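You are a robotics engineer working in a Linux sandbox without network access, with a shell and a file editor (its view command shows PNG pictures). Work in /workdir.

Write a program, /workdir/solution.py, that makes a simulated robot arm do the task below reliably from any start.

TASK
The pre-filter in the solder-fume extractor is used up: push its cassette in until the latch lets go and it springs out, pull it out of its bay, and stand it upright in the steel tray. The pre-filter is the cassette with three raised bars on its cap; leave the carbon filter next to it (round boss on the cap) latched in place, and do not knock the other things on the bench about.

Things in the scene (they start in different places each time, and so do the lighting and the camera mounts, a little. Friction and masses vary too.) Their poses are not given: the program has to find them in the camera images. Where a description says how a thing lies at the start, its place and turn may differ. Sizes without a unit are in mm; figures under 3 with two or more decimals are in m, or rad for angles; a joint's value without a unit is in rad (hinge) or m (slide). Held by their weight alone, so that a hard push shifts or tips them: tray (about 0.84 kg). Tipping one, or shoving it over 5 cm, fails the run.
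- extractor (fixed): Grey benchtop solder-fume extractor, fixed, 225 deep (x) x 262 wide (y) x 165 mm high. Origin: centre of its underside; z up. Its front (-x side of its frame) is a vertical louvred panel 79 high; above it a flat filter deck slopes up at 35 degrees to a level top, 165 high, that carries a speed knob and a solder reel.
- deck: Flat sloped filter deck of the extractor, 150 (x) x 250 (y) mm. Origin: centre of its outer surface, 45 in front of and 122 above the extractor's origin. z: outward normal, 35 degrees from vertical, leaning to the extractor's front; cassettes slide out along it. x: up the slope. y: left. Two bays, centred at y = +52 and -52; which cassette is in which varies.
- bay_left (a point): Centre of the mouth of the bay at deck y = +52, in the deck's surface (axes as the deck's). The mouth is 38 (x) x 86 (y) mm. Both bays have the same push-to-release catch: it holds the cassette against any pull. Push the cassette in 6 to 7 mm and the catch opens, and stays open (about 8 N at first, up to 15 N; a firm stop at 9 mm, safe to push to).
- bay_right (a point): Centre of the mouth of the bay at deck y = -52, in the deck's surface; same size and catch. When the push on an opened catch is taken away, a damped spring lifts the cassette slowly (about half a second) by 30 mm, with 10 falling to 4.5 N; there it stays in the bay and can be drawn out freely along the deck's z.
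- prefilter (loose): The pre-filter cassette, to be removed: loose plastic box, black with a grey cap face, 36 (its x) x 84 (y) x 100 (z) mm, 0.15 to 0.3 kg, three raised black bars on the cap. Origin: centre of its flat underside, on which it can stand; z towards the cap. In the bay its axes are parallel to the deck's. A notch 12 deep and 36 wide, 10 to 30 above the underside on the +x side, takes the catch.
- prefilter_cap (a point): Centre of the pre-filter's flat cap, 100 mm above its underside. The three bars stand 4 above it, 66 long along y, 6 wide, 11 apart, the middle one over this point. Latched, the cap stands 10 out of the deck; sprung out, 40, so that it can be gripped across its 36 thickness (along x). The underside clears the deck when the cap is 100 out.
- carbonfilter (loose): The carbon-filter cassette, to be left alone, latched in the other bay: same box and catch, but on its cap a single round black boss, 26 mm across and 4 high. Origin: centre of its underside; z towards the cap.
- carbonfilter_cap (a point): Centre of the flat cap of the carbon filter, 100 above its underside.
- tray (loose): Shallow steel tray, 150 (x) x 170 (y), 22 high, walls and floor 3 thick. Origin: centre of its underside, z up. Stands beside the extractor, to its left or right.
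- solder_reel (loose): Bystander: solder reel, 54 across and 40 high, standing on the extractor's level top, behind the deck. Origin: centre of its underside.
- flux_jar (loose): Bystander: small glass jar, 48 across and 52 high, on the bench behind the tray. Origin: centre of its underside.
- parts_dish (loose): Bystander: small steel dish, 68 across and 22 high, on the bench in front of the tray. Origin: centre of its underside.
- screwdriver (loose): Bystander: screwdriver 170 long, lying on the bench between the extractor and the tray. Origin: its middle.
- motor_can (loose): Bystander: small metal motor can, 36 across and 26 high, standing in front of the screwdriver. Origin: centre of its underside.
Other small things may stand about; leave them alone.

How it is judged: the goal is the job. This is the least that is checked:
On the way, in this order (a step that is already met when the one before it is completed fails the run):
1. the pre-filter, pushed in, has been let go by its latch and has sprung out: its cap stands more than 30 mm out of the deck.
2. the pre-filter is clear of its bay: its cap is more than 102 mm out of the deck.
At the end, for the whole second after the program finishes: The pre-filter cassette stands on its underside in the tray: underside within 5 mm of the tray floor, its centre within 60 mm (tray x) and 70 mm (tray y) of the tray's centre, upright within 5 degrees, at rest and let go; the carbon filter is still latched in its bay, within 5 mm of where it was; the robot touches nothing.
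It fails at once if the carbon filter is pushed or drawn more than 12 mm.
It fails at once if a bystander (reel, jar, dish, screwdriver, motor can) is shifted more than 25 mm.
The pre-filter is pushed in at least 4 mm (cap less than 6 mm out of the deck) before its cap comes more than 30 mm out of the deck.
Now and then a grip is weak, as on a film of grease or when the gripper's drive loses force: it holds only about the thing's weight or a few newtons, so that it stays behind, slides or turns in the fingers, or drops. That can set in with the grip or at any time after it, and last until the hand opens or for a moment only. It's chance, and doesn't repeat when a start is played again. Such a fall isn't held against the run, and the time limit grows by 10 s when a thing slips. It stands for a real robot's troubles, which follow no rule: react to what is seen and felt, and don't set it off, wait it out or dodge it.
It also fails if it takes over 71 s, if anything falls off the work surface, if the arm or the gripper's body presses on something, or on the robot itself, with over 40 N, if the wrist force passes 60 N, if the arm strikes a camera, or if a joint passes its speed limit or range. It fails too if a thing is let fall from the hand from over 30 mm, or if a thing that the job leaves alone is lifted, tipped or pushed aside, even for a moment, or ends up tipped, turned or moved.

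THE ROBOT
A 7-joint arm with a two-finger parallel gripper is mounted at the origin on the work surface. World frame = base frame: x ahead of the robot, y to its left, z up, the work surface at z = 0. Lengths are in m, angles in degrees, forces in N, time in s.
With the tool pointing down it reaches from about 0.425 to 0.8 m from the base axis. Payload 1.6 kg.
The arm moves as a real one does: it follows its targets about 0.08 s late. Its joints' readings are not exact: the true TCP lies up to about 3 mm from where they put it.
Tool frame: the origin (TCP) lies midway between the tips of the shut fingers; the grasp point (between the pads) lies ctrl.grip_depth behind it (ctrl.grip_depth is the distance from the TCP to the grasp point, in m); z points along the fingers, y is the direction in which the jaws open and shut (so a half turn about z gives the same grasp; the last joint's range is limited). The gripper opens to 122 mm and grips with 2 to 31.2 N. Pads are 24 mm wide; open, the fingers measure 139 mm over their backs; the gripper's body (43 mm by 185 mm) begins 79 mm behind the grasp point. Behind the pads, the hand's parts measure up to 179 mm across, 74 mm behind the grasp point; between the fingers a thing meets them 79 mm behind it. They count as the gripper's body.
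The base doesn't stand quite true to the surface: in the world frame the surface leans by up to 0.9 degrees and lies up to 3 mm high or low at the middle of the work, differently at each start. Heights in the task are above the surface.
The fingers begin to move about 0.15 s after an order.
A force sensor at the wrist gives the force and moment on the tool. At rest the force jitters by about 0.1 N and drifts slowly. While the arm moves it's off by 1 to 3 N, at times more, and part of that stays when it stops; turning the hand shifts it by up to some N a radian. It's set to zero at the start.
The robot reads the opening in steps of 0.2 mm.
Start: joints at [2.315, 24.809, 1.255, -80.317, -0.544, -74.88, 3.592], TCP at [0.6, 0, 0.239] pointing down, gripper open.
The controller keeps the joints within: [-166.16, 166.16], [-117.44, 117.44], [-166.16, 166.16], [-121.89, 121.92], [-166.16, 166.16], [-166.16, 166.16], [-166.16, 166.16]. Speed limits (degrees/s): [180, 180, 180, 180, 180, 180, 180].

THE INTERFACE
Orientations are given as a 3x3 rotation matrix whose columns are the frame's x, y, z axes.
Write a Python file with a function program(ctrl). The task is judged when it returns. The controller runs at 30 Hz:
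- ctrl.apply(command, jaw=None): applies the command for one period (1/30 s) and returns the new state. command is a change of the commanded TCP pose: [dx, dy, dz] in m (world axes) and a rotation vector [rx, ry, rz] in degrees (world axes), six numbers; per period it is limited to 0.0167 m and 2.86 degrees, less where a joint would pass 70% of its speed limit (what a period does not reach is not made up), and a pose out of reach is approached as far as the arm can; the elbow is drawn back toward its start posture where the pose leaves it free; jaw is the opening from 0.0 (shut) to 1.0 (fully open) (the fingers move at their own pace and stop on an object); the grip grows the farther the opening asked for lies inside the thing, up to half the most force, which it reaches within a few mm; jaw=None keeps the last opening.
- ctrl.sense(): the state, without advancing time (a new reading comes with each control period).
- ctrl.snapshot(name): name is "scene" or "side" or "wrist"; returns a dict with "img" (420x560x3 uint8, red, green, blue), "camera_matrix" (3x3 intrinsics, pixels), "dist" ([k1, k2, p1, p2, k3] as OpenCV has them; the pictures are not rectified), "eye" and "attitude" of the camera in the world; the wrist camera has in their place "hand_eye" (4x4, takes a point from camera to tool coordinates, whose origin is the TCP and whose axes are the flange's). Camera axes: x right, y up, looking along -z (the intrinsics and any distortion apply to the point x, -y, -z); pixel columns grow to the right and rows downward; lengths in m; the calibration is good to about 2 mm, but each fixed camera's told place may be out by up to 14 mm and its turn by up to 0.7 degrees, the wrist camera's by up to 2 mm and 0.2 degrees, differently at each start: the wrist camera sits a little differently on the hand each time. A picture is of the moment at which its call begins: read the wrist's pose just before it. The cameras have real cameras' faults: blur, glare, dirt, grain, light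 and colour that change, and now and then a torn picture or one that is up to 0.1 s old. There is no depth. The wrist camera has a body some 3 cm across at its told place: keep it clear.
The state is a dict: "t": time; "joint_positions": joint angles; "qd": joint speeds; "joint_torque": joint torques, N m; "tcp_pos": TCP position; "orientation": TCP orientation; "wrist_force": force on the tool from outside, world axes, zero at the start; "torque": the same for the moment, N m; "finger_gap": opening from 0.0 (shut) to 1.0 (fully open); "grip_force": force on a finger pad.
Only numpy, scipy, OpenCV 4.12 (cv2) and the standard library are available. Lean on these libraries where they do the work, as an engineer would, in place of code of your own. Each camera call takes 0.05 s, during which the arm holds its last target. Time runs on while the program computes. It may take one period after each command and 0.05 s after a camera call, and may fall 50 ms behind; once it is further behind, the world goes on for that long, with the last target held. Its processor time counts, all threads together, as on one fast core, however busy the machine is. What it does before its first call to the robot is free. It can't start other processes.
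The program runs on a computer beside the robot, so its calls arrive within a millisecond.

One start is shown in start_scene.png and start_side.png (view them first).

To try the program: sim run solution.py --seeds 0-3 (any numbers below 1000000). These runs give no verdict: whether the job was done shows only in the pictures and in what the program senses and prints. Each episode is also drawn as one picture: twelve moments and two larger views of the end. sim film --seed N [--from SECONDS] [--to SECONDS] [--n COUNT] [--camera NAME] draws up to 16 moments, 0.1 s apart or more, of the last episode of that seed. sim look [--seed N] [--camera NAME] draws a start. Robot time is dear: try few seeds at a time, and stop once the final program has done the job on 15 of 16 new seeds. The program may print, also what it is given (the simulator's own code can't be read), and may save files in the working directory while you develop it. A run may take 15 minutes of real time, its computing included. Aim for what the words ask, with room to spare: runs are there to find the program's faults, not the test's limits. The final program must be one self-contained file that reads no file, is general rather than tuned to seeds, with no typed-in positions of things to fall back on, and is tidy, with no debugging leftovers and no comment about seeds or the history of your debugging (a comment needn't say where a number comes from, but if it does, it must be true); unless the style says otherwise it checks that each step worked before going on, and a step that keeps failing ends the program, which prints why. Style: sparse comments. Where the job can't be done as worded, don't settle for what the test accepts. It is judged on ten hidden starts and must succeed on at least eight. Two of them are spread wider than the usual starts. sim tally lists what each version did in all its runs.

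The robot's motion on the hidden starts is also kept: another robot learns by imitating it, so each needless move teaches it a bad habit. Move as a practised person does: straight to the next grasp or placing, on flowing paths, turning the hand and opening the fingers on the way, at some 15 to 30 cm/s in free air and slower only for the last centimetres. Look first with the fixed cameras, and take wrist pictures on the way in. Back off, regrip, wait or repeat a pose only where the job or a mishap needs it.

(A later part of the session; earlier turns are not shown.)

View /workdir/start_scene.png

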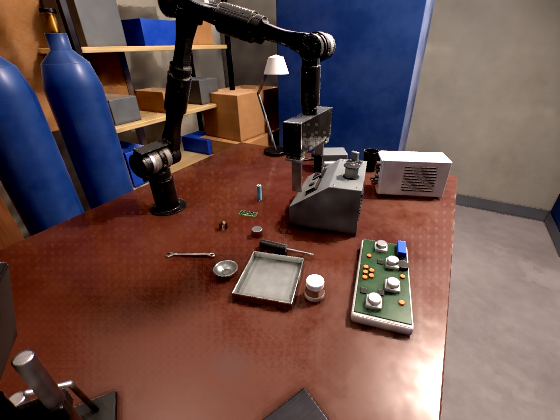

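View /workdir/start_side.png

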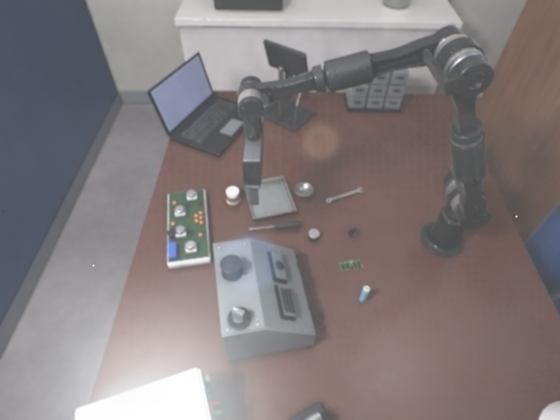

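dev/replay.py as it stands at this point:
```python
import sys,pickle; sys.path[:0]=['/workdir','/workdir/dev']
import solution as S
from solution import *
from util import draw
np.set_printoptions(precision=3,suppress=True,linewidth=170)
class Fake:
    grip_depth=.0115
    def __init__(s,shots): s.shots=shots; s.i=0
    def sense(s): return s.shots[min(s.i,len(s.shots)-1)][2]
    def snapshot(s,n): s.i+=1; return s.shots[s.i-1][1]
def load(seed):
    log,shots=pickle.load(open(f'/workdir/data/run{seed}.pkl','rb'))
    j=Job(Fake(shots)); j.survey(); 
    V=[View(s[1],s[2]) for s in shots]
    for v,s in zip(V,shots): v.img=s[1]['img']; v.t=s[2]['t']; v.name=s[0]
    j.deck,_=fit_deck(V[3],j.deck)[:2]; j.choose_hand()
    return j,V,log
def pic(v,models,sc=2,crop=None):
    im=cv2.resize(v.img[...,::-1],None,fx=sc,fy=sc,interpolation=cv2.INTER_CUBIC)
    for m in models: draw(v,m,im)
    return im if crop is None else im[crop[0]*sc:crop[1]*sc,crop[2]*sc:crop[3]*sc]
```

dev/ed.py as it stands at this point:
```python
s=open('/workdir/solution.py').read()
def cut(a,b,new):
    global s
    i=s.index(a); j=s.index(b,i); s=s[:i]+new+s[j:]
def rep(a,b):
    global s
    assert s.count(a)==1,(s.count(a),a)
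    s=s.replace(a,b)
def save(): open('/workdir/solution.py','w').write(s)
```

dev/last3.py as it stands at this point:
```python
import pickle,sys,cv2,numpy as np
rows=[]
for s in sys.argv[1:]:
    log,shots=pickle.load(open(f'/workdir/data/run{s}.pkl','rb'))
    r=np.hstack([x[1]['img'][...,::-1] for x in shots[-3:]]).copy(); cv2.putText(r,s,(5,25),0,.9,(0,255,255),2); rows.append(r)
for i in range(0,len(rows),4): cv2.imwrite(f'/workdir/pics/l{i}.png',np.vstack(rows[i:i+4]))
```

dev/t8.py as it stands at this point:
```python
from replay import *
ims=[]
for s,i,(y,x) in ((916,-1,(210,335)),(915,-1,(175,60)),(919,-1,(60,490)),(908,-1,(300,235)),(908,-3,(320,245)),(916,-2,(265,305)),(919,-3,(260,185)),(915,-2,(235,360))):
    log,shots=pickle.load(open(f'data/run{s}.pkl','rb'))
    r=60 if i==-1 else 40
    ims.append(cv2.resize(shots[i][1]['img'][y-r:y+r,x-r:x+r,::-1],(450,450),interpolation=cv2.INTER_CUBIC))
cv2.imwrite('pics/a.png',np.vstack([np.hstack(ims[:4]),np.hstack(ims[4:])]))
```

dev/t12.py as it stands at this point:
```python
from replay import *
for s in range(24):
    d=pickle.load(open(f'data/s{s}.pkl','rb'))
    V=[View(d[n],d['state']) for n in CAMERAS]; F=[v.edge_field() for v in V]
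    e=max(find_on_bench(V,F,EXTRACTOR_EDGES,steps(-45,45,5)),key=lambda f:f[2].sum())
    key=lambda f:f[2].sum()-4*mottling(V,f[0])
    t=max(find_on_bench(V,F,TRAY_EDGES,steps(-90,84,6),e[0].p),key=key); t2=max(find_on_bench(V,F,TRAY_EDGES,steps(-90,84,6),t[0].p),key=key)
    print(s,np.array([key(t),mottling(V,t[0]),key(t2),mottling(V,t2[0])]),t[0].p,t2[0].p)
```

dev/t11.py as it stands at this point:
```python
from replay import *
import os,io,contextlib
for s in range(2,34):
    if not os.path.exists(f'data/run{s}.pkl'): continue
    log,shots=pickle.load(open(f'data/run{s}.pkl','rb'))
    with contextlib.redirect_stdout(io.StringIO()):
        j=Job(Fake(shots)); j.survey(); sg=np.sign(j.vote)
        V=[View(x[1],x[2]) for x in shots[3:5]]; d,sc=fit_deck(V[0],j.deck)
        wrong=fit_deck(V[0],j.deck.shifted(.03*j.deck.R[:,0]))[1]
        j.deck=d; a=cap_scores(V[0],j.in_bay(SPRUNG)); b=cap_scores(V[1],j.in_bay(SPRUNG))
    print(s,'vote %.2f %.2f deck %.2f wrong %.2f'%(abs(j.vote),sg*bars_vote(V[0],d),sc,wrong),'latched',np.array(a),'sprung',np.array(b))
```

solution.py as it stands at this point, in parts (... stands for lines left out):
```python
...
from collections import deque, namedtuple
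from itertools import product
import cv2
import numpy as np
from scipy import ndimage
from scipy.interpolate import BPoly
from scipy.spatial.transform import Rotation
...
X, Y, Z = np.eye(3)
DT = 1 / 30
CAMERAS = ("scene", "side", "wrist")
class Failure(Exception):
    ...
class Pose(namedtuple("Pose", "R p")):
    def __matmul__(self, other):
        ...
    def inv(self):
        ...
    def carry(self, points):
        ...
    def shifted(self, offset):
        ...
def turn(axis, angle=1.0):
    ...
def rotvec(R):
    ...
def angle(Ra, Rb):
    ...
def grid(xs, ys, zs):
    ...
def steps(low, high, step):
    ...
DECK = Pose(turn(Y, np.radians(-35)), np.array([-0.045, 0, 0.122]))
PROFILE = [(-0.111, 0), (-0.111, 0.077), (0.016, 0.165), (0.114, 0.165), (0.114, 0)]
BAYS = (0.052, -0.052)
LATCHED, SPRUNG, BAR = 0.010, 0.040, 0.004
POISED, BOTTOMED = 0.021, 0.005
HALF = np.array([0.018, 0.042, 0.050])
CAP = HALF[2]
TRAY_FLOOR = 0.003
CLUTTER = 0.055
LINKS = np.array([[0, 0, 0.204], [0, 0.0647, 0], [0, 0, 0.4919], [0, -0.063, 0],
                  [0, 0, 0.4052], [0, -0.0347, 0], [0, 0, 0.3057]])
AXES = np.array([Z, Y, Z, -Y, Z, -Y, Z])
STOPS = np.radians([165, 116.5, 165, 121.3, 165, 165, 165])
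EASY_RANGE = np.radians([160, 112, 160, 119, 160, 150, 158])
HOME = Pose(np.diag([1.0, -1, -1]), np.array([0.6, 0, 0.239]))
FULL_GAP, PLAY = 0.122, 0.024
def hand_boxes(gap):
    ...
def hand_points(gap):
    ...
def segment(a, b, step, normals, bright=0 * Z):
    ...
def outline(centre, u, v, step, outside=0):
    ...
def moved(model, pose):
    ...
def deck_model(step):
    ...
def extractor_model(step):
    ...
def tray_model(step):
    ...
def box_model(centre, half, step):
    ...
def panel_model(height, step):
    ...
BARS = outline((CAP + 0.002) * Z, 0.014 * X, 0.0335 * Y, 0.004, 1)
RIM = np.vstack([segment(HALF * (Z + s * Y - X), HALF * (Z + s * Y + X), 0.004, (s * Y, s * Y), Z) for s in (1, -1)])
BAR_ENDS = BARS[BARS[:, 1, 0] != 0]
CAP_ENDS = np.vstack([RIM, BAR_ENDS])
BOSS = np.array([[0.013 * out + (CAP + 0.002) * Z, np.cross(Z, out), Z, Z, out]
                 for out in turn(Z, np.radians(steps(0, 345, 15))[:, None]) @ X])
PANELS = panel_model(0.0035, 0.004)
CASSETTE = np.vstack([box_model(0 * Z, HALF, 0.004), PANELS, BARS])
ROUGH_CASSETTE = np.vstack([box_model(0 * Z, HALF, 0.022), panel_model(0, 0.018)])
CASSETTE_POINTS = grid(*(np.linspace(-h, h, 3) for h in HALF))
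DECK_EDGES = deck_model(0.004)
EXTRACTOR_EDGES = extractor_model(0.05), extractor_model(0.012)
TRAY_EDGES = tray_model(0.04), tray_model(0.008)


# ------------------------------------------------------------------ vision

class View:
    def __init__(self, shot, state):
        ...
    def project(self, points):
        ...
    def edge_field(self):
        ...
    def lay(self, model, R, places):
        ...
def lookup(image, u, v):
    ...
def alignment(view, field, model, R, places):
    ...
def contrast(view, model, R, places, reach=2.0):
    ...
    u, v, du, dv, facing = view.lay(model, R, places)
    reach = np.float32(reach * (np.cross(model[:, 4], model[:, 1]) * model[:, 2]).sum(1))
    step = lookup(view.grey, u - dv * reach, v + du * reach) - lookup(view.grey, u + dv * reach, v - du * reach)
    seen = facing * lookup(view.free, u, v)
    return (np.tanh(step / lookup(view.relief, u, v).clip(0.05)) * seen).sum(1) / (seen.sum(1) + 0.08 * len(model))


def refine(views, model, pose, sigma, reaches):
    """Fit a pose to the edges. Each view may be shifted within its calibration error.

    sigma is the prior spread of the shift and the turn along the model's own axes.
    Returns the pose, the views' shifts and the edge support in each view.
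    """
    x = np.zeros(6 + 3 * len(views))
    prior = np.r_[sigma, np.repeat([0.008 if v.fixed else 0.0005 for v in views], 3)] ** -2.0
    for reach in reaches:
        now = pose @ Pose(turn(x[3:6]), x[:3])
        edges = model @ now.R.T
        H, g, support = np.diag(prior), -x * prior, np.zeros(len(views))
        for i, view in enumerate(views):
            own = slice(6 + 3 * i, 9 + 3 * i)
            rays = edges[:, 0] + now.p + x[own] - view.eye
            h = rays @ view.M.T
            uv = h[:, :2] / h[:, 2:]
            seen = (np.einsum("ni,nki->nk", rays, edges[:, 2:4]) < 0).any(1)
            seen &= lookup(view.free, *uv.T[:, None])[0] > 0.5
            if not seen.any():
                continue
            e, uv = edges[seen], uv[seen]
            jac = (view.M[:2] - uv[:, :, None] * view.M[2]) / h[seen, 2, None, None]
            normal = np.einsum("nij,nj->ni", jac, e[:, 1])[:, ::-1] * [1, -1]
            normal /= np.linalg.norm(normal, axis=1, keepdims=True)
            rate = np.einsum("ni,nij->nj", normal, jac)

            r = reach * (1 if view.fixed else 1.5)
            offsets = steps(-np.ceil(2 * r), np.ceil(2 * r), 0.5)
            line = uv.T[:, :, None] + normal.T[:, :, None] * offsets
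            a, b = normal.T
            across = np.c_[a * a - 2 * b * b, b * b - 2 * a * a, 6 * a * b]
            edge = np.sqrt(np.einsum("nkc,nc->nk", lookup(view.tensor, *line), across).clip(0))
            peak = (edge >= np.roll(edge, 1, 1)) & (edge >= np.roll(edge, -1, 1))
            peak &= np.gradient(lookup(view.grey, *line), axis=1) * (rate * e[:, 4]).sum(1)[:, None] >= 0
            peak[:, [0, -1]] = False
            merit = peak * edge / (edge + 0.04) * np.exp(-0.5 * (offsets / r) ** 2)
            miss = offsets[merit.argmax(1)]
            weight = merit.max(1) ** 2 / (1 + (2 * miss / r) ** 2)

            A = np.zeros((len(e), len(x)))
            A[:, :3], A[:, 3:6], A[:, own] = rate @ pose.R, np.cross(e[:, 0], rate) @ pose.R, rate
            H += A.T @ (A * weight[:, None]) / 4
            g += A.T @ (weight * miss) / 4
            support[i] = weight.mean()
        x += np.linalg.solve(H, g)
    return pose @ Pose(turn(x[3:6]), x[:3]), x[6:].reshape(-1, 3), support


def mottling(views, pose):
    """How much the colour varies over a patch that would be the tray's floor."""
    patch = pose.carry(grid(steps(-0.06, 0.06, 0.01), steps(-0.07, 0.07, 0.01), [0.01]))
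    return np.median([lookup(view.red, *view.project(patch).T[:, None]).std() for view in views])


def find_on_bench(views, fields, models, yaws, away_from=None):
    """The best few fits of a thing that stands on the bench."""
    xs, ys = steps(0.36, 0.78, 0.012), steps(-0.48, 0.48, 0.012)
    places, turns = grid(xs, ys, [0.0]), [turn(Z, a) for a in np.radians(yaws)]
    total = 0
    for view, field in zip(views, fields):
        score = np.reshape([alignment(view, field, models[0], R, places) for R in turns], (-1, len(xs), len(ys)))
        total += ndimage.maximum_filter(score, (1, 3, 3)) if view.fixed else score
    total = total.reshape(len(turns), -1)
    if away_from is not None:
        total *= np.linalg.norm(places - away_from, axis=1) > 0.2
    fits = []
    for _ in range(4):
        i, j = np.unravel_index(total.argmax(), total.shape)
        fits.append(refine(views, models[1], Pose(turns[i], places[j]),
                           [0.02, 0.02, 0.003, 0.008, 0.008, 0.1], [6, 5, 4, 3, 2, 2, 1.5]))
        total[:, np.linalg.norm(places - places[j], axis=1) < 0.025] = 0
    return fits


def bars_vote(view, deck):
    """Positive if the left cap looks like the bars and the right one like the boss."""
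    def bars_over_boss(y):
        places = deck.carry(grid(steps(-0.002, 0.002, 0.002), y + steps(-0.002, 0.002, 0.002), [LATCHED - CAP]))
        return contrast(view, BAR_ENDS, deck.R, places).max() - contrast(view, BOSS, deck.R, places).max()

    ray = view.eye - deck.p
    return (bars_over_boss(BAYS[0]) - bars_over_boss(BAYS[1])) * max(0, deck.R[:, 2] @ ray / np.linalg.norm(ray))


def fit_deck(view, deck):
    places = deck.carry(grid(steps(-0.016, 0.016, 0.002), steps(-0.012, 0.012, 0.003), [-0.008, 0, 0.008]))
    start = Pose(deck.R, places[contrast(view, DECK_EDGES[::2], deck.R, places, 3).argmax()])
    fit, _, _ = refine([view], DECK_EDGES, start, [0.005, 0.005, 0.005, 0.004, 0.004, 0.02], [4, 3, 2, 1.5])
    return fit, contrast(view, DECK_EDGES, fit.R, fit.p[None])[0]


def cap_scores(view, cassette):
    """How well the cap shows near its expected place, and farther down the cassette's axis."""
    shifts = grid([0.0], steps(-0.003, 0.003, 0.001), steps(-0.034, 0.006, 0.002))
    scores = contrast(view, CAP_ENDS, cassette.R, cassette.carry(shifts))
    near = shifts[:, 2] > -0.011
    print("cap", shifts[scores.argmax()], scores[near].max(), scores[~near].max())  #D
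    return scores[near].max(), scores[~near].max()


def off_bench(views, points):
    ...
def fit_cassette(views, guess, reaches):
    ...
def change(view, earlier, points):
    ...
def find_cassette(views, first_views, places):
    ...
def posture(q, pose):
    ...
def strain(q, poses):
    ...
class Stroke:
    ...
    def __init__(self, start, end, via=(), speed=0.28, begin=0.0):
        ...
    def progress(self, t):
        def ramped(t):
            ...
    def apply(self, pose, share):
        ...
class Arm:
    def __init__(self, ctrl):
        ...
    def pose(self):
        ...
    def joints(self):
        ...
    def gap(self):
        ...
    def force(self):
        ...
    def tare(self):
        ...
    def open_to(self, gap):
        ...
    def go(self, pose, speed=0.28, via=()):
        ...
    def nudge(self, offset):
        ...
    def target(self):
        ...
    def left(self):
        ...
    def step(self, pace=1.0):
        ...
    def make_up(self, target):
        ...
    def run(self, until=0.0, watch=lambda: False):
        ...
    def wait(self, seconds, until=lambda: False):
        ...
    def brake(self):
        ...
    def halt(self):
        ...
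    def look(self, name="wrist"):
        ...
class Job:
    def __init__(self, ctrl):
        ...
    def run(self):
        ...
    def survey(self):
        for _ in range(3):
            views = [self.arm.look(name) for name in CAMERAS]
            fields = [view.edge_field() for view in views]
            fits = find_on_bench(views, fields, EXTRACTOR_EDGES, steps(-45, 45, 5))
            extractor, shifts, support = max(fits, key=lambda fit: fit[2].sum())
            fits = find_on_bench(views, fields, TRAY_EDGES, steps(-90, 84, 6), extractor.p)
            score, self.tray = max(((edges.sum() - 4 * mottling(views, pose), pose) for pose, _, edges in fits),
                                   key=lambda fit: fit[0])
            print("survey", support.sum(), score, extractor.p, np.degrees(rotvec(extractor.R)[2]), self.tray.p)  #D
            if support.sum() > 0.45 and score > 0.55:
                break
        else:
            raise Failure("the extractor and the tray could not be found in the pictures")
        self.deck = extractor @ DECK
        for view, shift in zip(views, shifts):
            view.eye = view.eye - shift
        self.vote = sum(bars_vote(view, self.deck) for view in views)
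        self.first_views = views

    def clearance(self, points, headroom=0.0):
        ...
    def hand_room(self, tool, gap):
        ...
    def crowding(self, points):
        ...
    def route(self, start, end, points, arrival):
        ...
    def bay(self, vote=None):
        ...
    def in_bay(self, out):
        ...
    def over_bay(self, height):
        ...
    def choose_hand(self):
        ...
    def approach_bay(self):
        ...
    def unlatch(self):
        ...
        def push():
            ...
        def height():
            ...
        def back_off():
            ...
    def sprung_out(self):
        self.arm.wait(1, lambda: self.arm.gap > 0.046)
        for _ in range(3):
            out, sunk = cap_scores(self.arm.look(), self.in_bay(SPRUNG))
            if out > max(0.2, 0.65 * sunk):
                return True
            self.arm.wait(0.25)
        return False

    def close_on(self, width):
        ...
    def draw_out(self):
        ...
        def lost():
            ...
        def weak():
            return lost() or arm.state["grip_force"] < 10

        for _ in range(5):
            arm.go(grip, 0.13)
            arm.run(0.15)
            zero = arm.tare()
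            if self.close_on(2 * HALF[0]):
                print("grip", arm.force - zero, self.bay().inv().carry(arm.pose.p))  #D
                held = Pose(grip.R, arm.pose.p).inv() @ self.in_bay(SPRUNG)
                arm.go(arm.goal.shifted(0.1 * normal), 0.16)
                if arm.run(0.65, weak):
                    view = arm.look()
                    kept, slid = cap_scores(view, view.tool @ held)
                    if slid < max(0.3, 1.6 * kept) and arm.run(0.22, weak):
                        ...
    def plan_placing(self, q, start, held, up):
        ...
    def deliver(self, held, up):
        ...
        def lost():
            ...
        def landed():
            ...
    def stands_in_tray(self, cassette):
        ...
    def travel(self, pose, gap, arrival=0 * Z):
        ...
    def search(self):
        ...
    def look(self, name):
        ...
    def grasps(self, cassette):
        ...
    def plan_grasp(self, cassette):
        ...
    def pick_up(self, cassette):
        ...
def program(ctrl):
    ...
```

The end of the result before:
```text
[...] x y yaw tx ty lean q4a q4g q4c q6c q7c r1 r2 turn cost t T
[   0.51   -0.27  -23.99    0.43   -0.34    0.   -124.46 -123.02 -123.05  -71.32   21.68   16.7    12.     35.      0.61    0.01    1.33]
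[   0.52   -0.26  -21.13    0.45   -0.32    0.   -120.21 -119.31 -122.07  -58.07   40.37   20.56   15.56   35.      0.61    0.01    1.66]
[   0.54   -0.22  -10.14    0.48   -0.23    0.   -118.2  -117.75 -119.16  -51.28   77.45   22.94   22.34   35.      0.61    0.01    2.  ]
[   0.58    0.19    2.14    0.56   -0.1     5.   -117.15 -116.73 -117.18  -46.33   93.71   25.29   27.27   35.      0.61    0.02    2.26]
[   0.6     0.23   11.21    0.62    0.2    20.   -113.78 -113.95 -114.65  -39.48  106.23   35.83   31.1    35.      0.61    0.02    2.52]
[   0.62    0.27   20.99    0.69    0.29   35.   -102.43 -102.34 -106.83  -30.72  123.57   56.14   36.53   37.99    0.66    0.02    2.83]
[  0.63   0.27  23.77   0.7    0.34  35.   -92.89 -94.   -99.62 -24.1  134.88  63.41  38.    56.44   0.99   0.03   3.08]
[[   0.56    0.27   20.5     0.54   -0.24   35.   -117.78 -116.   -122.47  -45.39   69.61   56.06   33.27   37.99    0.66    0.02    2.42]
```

```bash
cd /workdir; cat > dev/t13.py <<'E'
from replay import *
ims=[]
for s in (2,27):
    log,shots=pickle.load(open(f'data/run{s}.pkl','rb'))
    j=Job(Fake(shots)); j.survey(); v=View(shots[3][1],shots[3][2]); v.img=shots[3][1]['img']
    for f in find_on_bench([View(x[1],x[2]) for x in shots[:3]],[u.edge_field() for u in j.first_views],EXTRACTOR_EDGES,steps(-45,45,5)): print(f[0].p,np.degrees(rotvec(f[0].R)),f[2])
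    d,sc=fit_deck(v,j.deck); print((j.deck.inv()@d).p,np.degrees(rotvec(d.R@j.deck.R.T)),sc)
    ims+=[pic(v,[moved(DECK_EDGES,j.deck)],3,(0,330,200,350)),pic(v,[moved(DECK_EDGES,d)],3,(0,330,200,350))]
cv2.imwrite('pics/a.png',np.hstack(ims))
E
python3 dev/t13.py
```

View /workdir/pics/a.png

```text
survey 0.6736227203345463 1.0608788572997234 [0.561 0.233 0.001] -13.491997621957449 [ 0.596 -0.132  0.002]
[0.561 0.233 0.001] [  0.123  -0.009 -13.492] [0.223 0.271 0.18 ]
[ 0.577  0.211 -0.   ] [ -0.001  -0.238 -13.882] [0.261 0.283 0.101]
[0.557 0.214 0.002] [  0.342   0.117 -14.086] [0.236 0.162 0.258]
[0.571 0.268 0.001] [ -0.056  -0.078 -11.601] [0.173 0.101 0.109]
[ 0.004 -0.006 -0.   ] [ 0.576 -0.128 -0.852] 0.5907575
survey 0.7016130874484663 1.0457001880782544 [ 0.596 -0.189  0.002] -6.273600722153875 [0.543 0.284 0.005]
[ 0.594 -0.213  0.002] [-0.062 -0.453 -6.048] [0.11  0.231 0.357]
[ 0.596 -0.189  0.002] [ 0.348 -0.394 -6.274] [0.279 0.251 0.171]
[ 0.579 -0.175  0.004] [ 0.071  0.007 -6.062] [0.053 0.244 0.084]
[ 0.601 -0.23  -0.   ] [ 0.07  -0.115 -4.537] [0.137 0.155 0.07 ]
[-0.    -0.003 -0.003] [-0.035  0.03   0.065] 0.6023185
```

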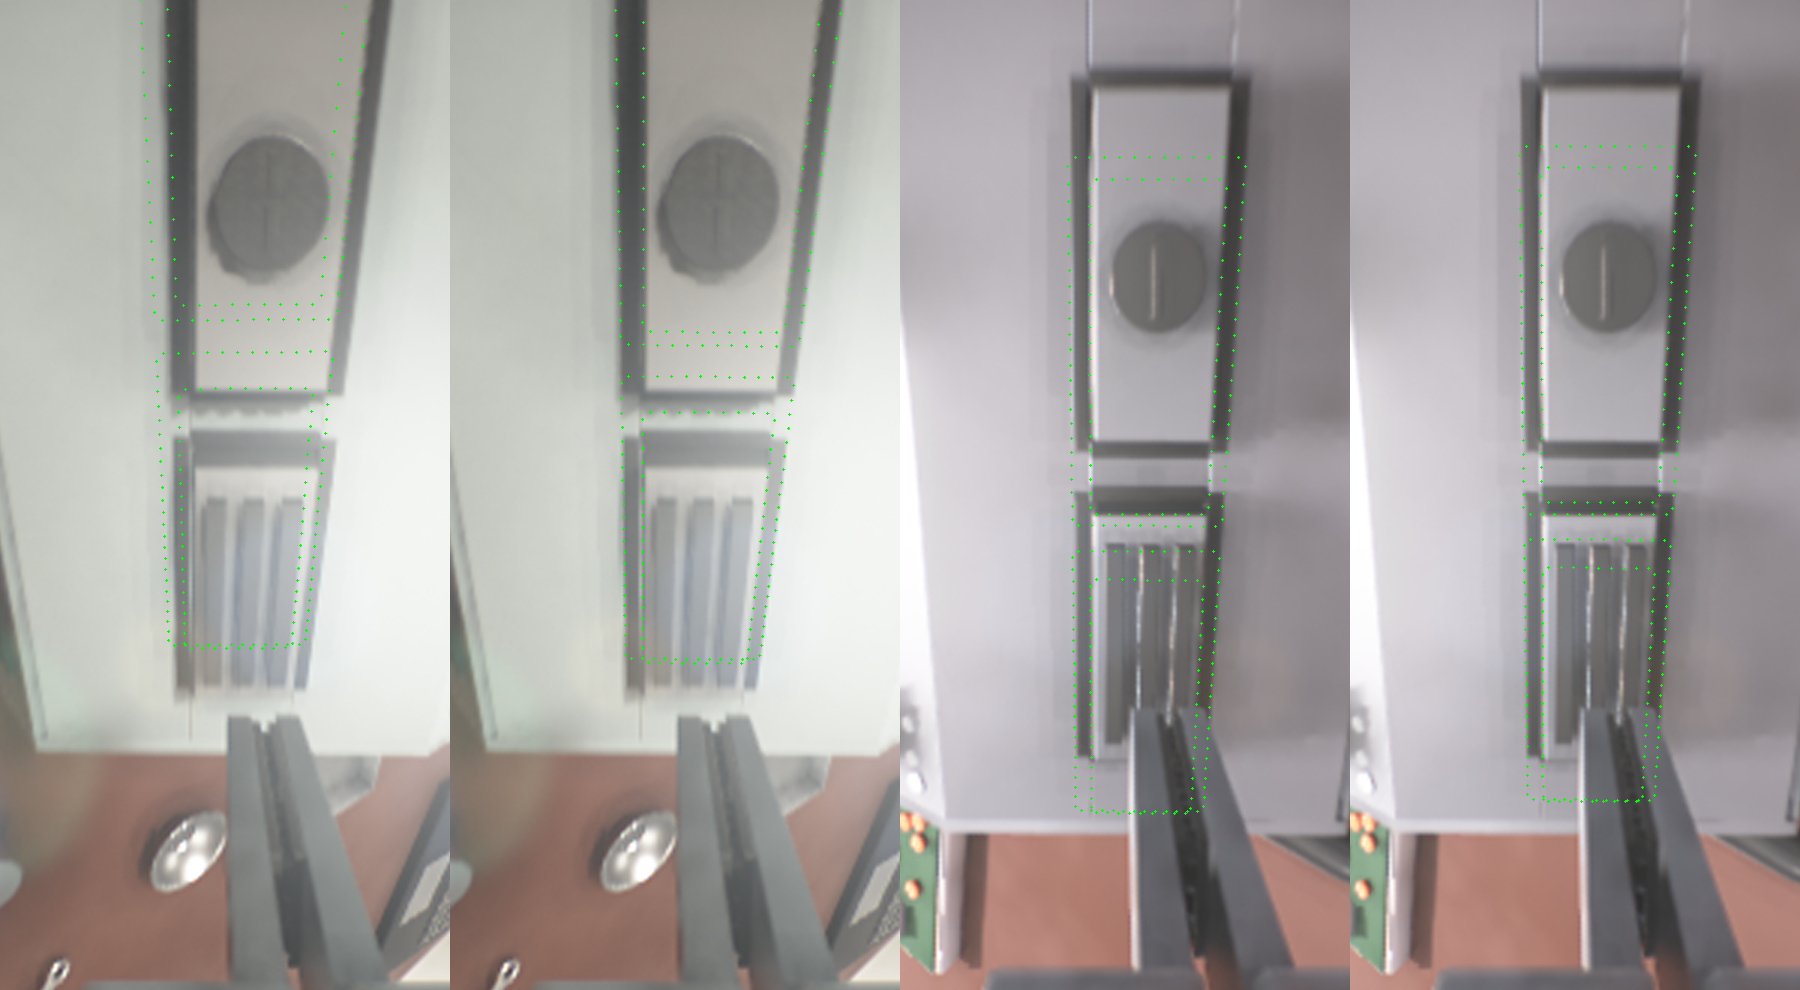

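```bash
cd /workdir; python3 - <<'E'
import sys; sys.path.insert(0,'dev')
from ed import *
cut("def find_on_bench","def bars_vote",'''def sweep(views, fields, model, xs, ys, yaws):
    """Edge alignment by yaw, x and y: for each view, and in all, allowing for the fixed cameras' errors."""
    places, slack = grid(xs, ys, [0.0]), 1 + 2 * round(0.013 / (xs[1] - xs[0]))
    scores = [np.reshape([alignment(view, field, model, turn(Z, yaw), places) for yaw in yaws], (-1, len(xs), len(ys)))
              for view, field in zip(views, fields)]
    total = sum(ndimage.maximum_filter(score, (1, slack, slack)) if view.fixed else score
                for view, score in zip(views, scores))
    return [score.reshape(len(yaws), -1) for score in scores], total.reshape(len(yaws), -1), places


def find_on_bench(views, fields, models, yaws, away_from=None):
    """The best few fits of a thing that stands on the bench."""
    rough, medium, fine = models
    _, total, places = sweep(views, fields, rough, steps(0.36, 0.78, 0.012), steps(-0.48, 0.48, 0.012), yaws)
    if away_from is not None:
        total *= np.linalg.norm(places - away_from, axis=1) > 0.2
    fits, near = [], steps(-0.024, 0.024, 0.003)
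    for _ in range(3):
        i, j = np.unravel_index(total.argmax(), total.shape)
        total[:, np.linalg.norm(places - places[j], axis=1) < 0.03] = 0
        turns = yaws[i] + np.radians(steps(-4, 4, 2))
        scores, local, spots = sweep(views, fields, medium, places[j, 0] + near, places[j, 1] + near, turns)
        i, j = np.unravel_index(local.argmax(), local.shape)
        shifts = [(spots[score[i].argmax()] - spots[j]) * view.fixed for view, score in zip(views, scores)]
        fits.append(refine(views, fine, Pose(turn(Z, turns[i]), spots[j]),
                           [0.02, 0.02, 0.003, 0.008, 0.008, 0.1], [4, 3, 3, 2, 2, 1.5], shifts))
    return fits


''')
rep("def refine(views, model, pose, sigma, reaches):","def refine(views, model, pose, sigma, reaches, shifts=0.0):")
rep("    x = np.zeros(6 + 3 * len(views))\n","    x = np.r_[np.zeros(6), np.broadcast_to(shifts, (len(views), 3)).ravel()]\n")
rep("extractor_model(0.05), extractor_model(0.012)","[extractor_model(step) for step in (0.05, 0.025, 0.012)]")
rep("tray_model(0.04), tray_model(0.008)","[tray_model(step) for step in (0.04, 0.016, 0.008)]")
rep("EXTRACTOR_EDGES, steps(-45, 45, 5))","EXTRACTOR_EDGES, np.radians(steps(-45, 45, 5)))")
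rep("TRAY_EDGES, steps(-90, 84, 6),","TRAY_EDGES, np.radians(steps(-90, 84, 6)),")
cut("def fit_deck","def cap_scores",'''def fit_deck(view, deck):
    """Fit the caps and their bezels: first across the bays, then along them and in height."""
    ends = DECK_EDGES[:, 1, 0] != 0
    for edges, shifts in ((DECK_EDGES[~ends], grid(steps(-0.018, 0.018, 0.001), [0.0], steps(-0.008, 0.008, 0.004))),
                          (DECK_EDGES[ends], grid([0.0], steps(-0.03, 0.03, 0.001), [0.0]))):
        places = deck.carry(shifts)
        deck = Pose(deck.R, places[contrast(view, edges, deck.R, places, 3).argmax()])
    fit, _, _ = refine([view], DECK_EDGES, deck, [0.005, 0.005, 0.005, 0.004, 0.004, 0.02], [4, 3, 3, 2, 1.5])
    return fit, min(contrast(view, edges, fit.R, fit.p[None])[0] for edges in (DECK_EDGES[ends], DECK_EDGES[~ends]))


''')
rep("if out > max(0.2, 0.65 * sunk):","if out > max(0.2, sunk):")
rep("if slid < max(0.3, 1.6 * kept) and","if slid < max(0.3, kept + 0.12) and")
save()
E
cat > dev/t12.py <<'E'
from replay import *
import time
for s in range(24):
    d=pickle.load(open(f'data/s{s}.pkl','rb')); t0=time.process_time()
    V=[View(d[n],d['state']) for n in CAMERAS]; F=[v.edge_field() for v in V]
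    es=find_on_bench(V,F,EXTRACTOR_EDGES,np.radians(steps(-45,45,5))); e=max(es,key=lambda f:f[2].sum())
    key=lambda f:f[2].sum()-4*mottling(V,f[0])
    ts=find_on_bench(V,F,TRAY_EDGES,np.radians(steps(-90,84,6)),e[0].p); t=max(ts,key=key); t0=time.process_time()-t0
    print(s,e[0].p,e[2],[(round(float(f[2].sum()),2),round(1e3*np.linalg.norm(f[0].p-e[0].p))) for f in es],t[0].p,[(round(float(key(f)),2),round(1e3*np.linalg.norm(f[0].p-t[0].p))) for f in ts],'%.2f'%t0)
E
sed -i "s/j.deck=d; a=/off=(j.deck.inv()@d).p*1e3; j.deck=d; a=/; s/'latched',/off.round(),'latched',/" dev/t11.py
export OMP_NUM_THREADS=1 OPENBLAS_NUM_THREADS=1; python3 dev/t12.py; python3 dev/t11.py
```

```text
0 [0.582 0.214 0.002] [0.21  0.289 0.16 ] [(0.64, 18), (0.66, 0), (0.47, 18)] [ 0.542 -0.179  0.004] [(1.04, 0), (1.06, 0), (0.53, 14)] 0.39
1 [ 0.55  -0.227  0.   ] [0.216 0.236 0.357] [(0.81, 0), (0.81, 0), (0.55, 22)] [0.658 0.269 0.003] [(1.26, 0), (1.26, 0), (0.76, 12)] 0.40
2 [0.557 0.215 0.002] [0.244 0.276 0.301] [(0.82, 0), (0.81, 0), (0.55, 35)] [ 0.596 -0.132  0.002] [(1.05, 0), (0.71, 10), (0.9, 4)] 0.36
3 [ 0.534 -0.228 -0.002] [0.317 0.262 0.351] [(0.93, 0), (0.88, 1), (0.92, 0)] [0.583 0.255 0.004] [(1.39, 0), (0.9, 13), (1.37, 0)] 0.34
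4 [0.607 0.227 0.002] [0.267 0.28  0.382] [(0.93, 0), (0.85, 4), (0.79, 3)] [ 0.636 -0.3    0.004] [(1.37, 0), (0.69, 181), (0.7, 12)] 0.35
5 [ 0.534 -0.232 -0.003] [0.267 0.268 0.356] [(0.89, 0), (0.7, 8), (0.88, 0)] [ 0.669  0.175 -0.001] [(1.32, 0), (1.19, 1), (1.14, 3)] 0.34
6 [0.578 0.218 0.006] [0.31  0.245 0.396] [(0.95, 0), (0.95, 0), (0.69, 23)] [ 0.675 -0.122  0.005] [(1.3, 0), (1.11, 4), (1.12, 1)] 0.36
7 [ 0.548 -0.207  0.001] [0.273 0.225 0.363] [(0.8, 0), (0.86, 0), (0.82, 1)] [0.672 0.245 0.007] [(1.29, 0), (1.28, 0), (1.29, 0)] 0.36
8 [0.563 0.251 0.002] [0.227 0.251 0.329] [(0.81, 0), (0.73, 2), (0.54, 51)] [ 0.642 -0.112  0.   ] [(1.17, 0), (1.12, 1), (0.41, 20)] 0.36
9 [ 0.58  -0.204  0.002] [0.255 0.297 0.301] [(0.85, 0), (0.66, 27), (0.77, 0)] [ 0.63   0.281 -0.001] [(1.0, 0), (0.9, 20), (0.85, 3)] 0.38
10 [0.607 0.213 0.003] [0.268 0.236 0.419] [(0.92, 0), (0.82, 28), (0.81, 0)] [ 0.629 -0.275  0.002] [(1.33, 6), (1.44, 0), (0.87, 24)] 0.34
11 [ 0.546  0.225 -0.004] [0.37  0.222 0.434] [(1.03, 0), (0.98, 0), (0.74, 15)] [ 0.501 -0.209  0.002] [(1.23, 0), (0.65, 16), (1.03, 2)] 0.36
12 [ 0.552 -0.238  0.003] [0.32  0.264 0.336] [(0.91, 0), (0.92, 0), (0.92, 0)] [ 0.515  0.173 -0.   ] [(1.33, 5), (1.37, 0), (0.29, 234)] 0.37
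13 [ 0.534 -0.204  0.001] [0.275 0.304 0.403] [(0.98, 0), (0.96, 0), (0.98, 0)] [0.59  0.296 0.005] [(1.25, 0), (1.27, 0), (1.28, 0)] 0.37
14 [ 0.572 -0.222  0.002] [0.278 0.228 0.327] [(0.83, 0), (0.83, 0), (0.62, 10)] [0.522 0.138 0.004] [(1.17, 0), (0.82, 9), (1.18, 0)] 0.36
15 [0.587 0.245 0.002] [0.208 0.255 0.33 ] [(0.79, 0), (0.79, 0), (0.56, 26)] [ 0.549 -0.141  0.001] [(1.36, 0), (0.92, 14), (1.31, 0)] 0.36
16 [ 0.571 -0.247  0.006] [0.282 0.225 0.29 ] [(0.8, 0), (0.65, 8), (0.65, 5)] [0.473 0.269 0.005] [(1.3, 0), (1.09, 9), (1.15, 9)] 0.34
17 [0.6   0.209 0.006] [0.293 0.315 0.386] [(0.99, 0), (0.96, 0), (0.99, 0)] [ 0.554 -0.316  0.002] [(1.3, 0), (1.29, 0), (1.28, 0)] 0.36
18 [ 0.594 -0.221  0.004] [0.31  0.209 0.302] [(0.82, 0), (0.65, 15), (0.82, 0)] [0.449 0.166 0.001] [(0.95, 1), (0.76, 24), (0.97, 0)] 0.35
19 [ 0.548 -0.212 -0.001] [0.232 0.281 0.35 ] [(0.86, 0), (0.86, 0), (0.61, 5)] [0.647 0.245 0.005] [(1.27, 0), (1.12, 5), (1.22, 3)] 0.35
20 [ 0.557 -0.246  0.004] [0.353 0.237 0.333] [(0.92, 0), (0.9, 1), (0.73, 10)] [0.493 0.297 0.003] [(1.55, 0), (1.55, 0), (1.31, 8)] 0.33
21 [0.596 0.232 0.001] [0.189 0.277 0.366] [(0.83, 0), (0.83, 0), (0.6, 18)] [ 0.493 -0.097 -0.002] [(1.08, 10), (1.15, 0), (0.87, 9)] 0.36
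22 [ 0.561 -0.2   -0.   ] [0.298 0.283 0.31 ] [(0.89, 0), (0.89, 0), (0.71, 2)] [0.453 0.313 0.002] [(1.24, 0), (1.24, 0), (1.12, 13)] 0.36
23 [0.587 0.235 0.003] [0.254 0.258 0.254] [(0.77, 0), (0.75, 0), (0.59, 12)] [ 0.62  -0.275  0.001] [(1.24, 0), (1.18, 12), (0.87, 5)] 0.38
2 vote 1.54 1.08 deck 0.71 wrong 0.10 [ 2. -3. -1.] latched [0.042 0.731] sprung [0.754 0.038]
3 vote 0.64 1.12 deck 0.73 wrong 0.05 [ 1.  2. -3.] latched [0.113 0.76 ] sprung [0.78  0.544]
4 vote 1.61 0.86 deck 0.87 wrong 0.12 [ 2. -2. -3.] latched [0.156 0.798] sprung [0.695 0.437]
5 vote 0.75 0.88 deck 0.60 wrong 0.01 [-1.  3. -5.] latched [0.155 0.697] sprung [0.626 0.33 ]
6 vote 1.58 0.91 deck 0.57 wrong 0.04 [ 0. -1. -2.] latched [0.183 0.738] sprung [0.661 0.324]
7 vote 0.60 0.91 deck 0.61 wrong 0.04 [ 1.  2. -2.] latched [0.164 0.72 ] sprung [0.707 0.249]
8 vote 1.61 0.63 deck 0.59 wrong 0.05 [-1. -4. -3.] latched [0.233 0.645] sprung [0.665 0.091]
9 vote 1.04 0.96 deck 0.73 wrong 0.06 [ 0.  2. -2.] latched [0.607 0.756] sprung [0.68  0.521]
10 vote 1.92 1.12 deck 0.80 wrong -0.01 [ 1. -4. -4.] latched [0.177 0.805] sprung [0.819 0.548]
11 vote 1.27 0.90 deck 0.54 wrong 0.11 [ 4. -3. -4.] latched [0.192 0.585] sprung [0.613 0.1  ]
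12 vote 0.33 1.19 deck 0.78 wrong 0.07 [ 2.  2. -1.] latched [0.015 0.843] sprung [0.827 0.168]
13 vote 0.74 1.18 deck 0.57 wrong 0.06 [-1.  4. -4.] latched [0.124 0.778] sprung [0.724 0.403]
14 vote 0.96 1.10 deck 0.84 wrong 0.00 [ 2.  2. -4.] latched [0.725 0.844] sprung [0.846 0.692]
15 vote 1.83 1.32 deck 0.82 wrong 0.00 [-0. -5. -1.] latched [0.052 0.845] sprung [0.811 0.309]
16 vote 0.68 1.39 deck 0.85 wrong 0.10 [ 2.  3. -4.] latched [0.599 0.826] sprung [0.791 0.47 ]
17 vote 1.54 1.01 deck 0.73 wrong 0.07 [-2. -1. -1.] latched [0.659 0.769] sprung [0.67  0.449]
18 vote 2.06 1.13 deck 0.70 wrong 0.04 [ 1.  4. -5.] latched [0.515 0.813] sprung [0.815 0.625]
19 vote 1.35 1.08 deck 0.59 wrong 0.08 [ 3.  2. -2.] latched [-0.01   0.805] sprung [0.807 0.494]
20 vote 0.65 0.82 deck 0.82 wrong 0.09 [ 2.  3. -5.] latched [0.622 0.778] sprung [0.792 0.509]
21 vote 1.64 0.79 deck 0.74 wrong 0.10 [-0. -1. -0.] latched [0.725 0.841] sprung [0.851 0.667]
24 vote 1.02 1.35 deck 0.82 wrong -0.02 [ 1. -1. -3.] latched [0.552 0.828] sprung [0.741 0.594]
25 vote 0.84 0.99 deck 0.63 wrong 0.09 [-0. -4. -0.] latched [0.085 0.798] sprung [0.781 0.624]
26 vote 1.69 0.85 deck 0.57 wrong 0.08 [-1. -4. -4.] latched [0.038 0.718] sprung [0.802 0.31 ]
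27 vote 1.11 1.20 deck 0.83 wrong -0.10 [-0.  3. -4.] latched [0.412 0.794] sprung [0.842 0.562]
28 vote 1.65 0.42 deck 0.65 wrong 0.04 [ 1. -3.  7.] latched [0.356 0.675] sprung [0.294 0.564]
29 vote 1.53 0.97 deck 0.61 wrong -0.07 [ 1. -3. -2.] latched [0.132 0.852] sprung [0.838 0.298]
30 vote 1.32 0.66 deck 0.63 wrong 0.10 [ 1. -4. -2.] latched [0.156 0.813] sprung [0.767 0.397]
31 vote 1.33 0.89 deck 0.71 wrong 0.04 [-1.  4. -4.] latched [0.588 0.771] sprung [0.812 0.62 ]
32 vote 0.95 1.24 deck 0.82 wrong 0.05 [ 1.  2. -3.] latched [0.112 0.789] sprung [0.7   0.398]
33 vote 0.65 1.01 deck 0.71 wrong 0.02 [ 0. -0. -3.] latched [0.183 0.765] sprung [0.748 0.474]
```

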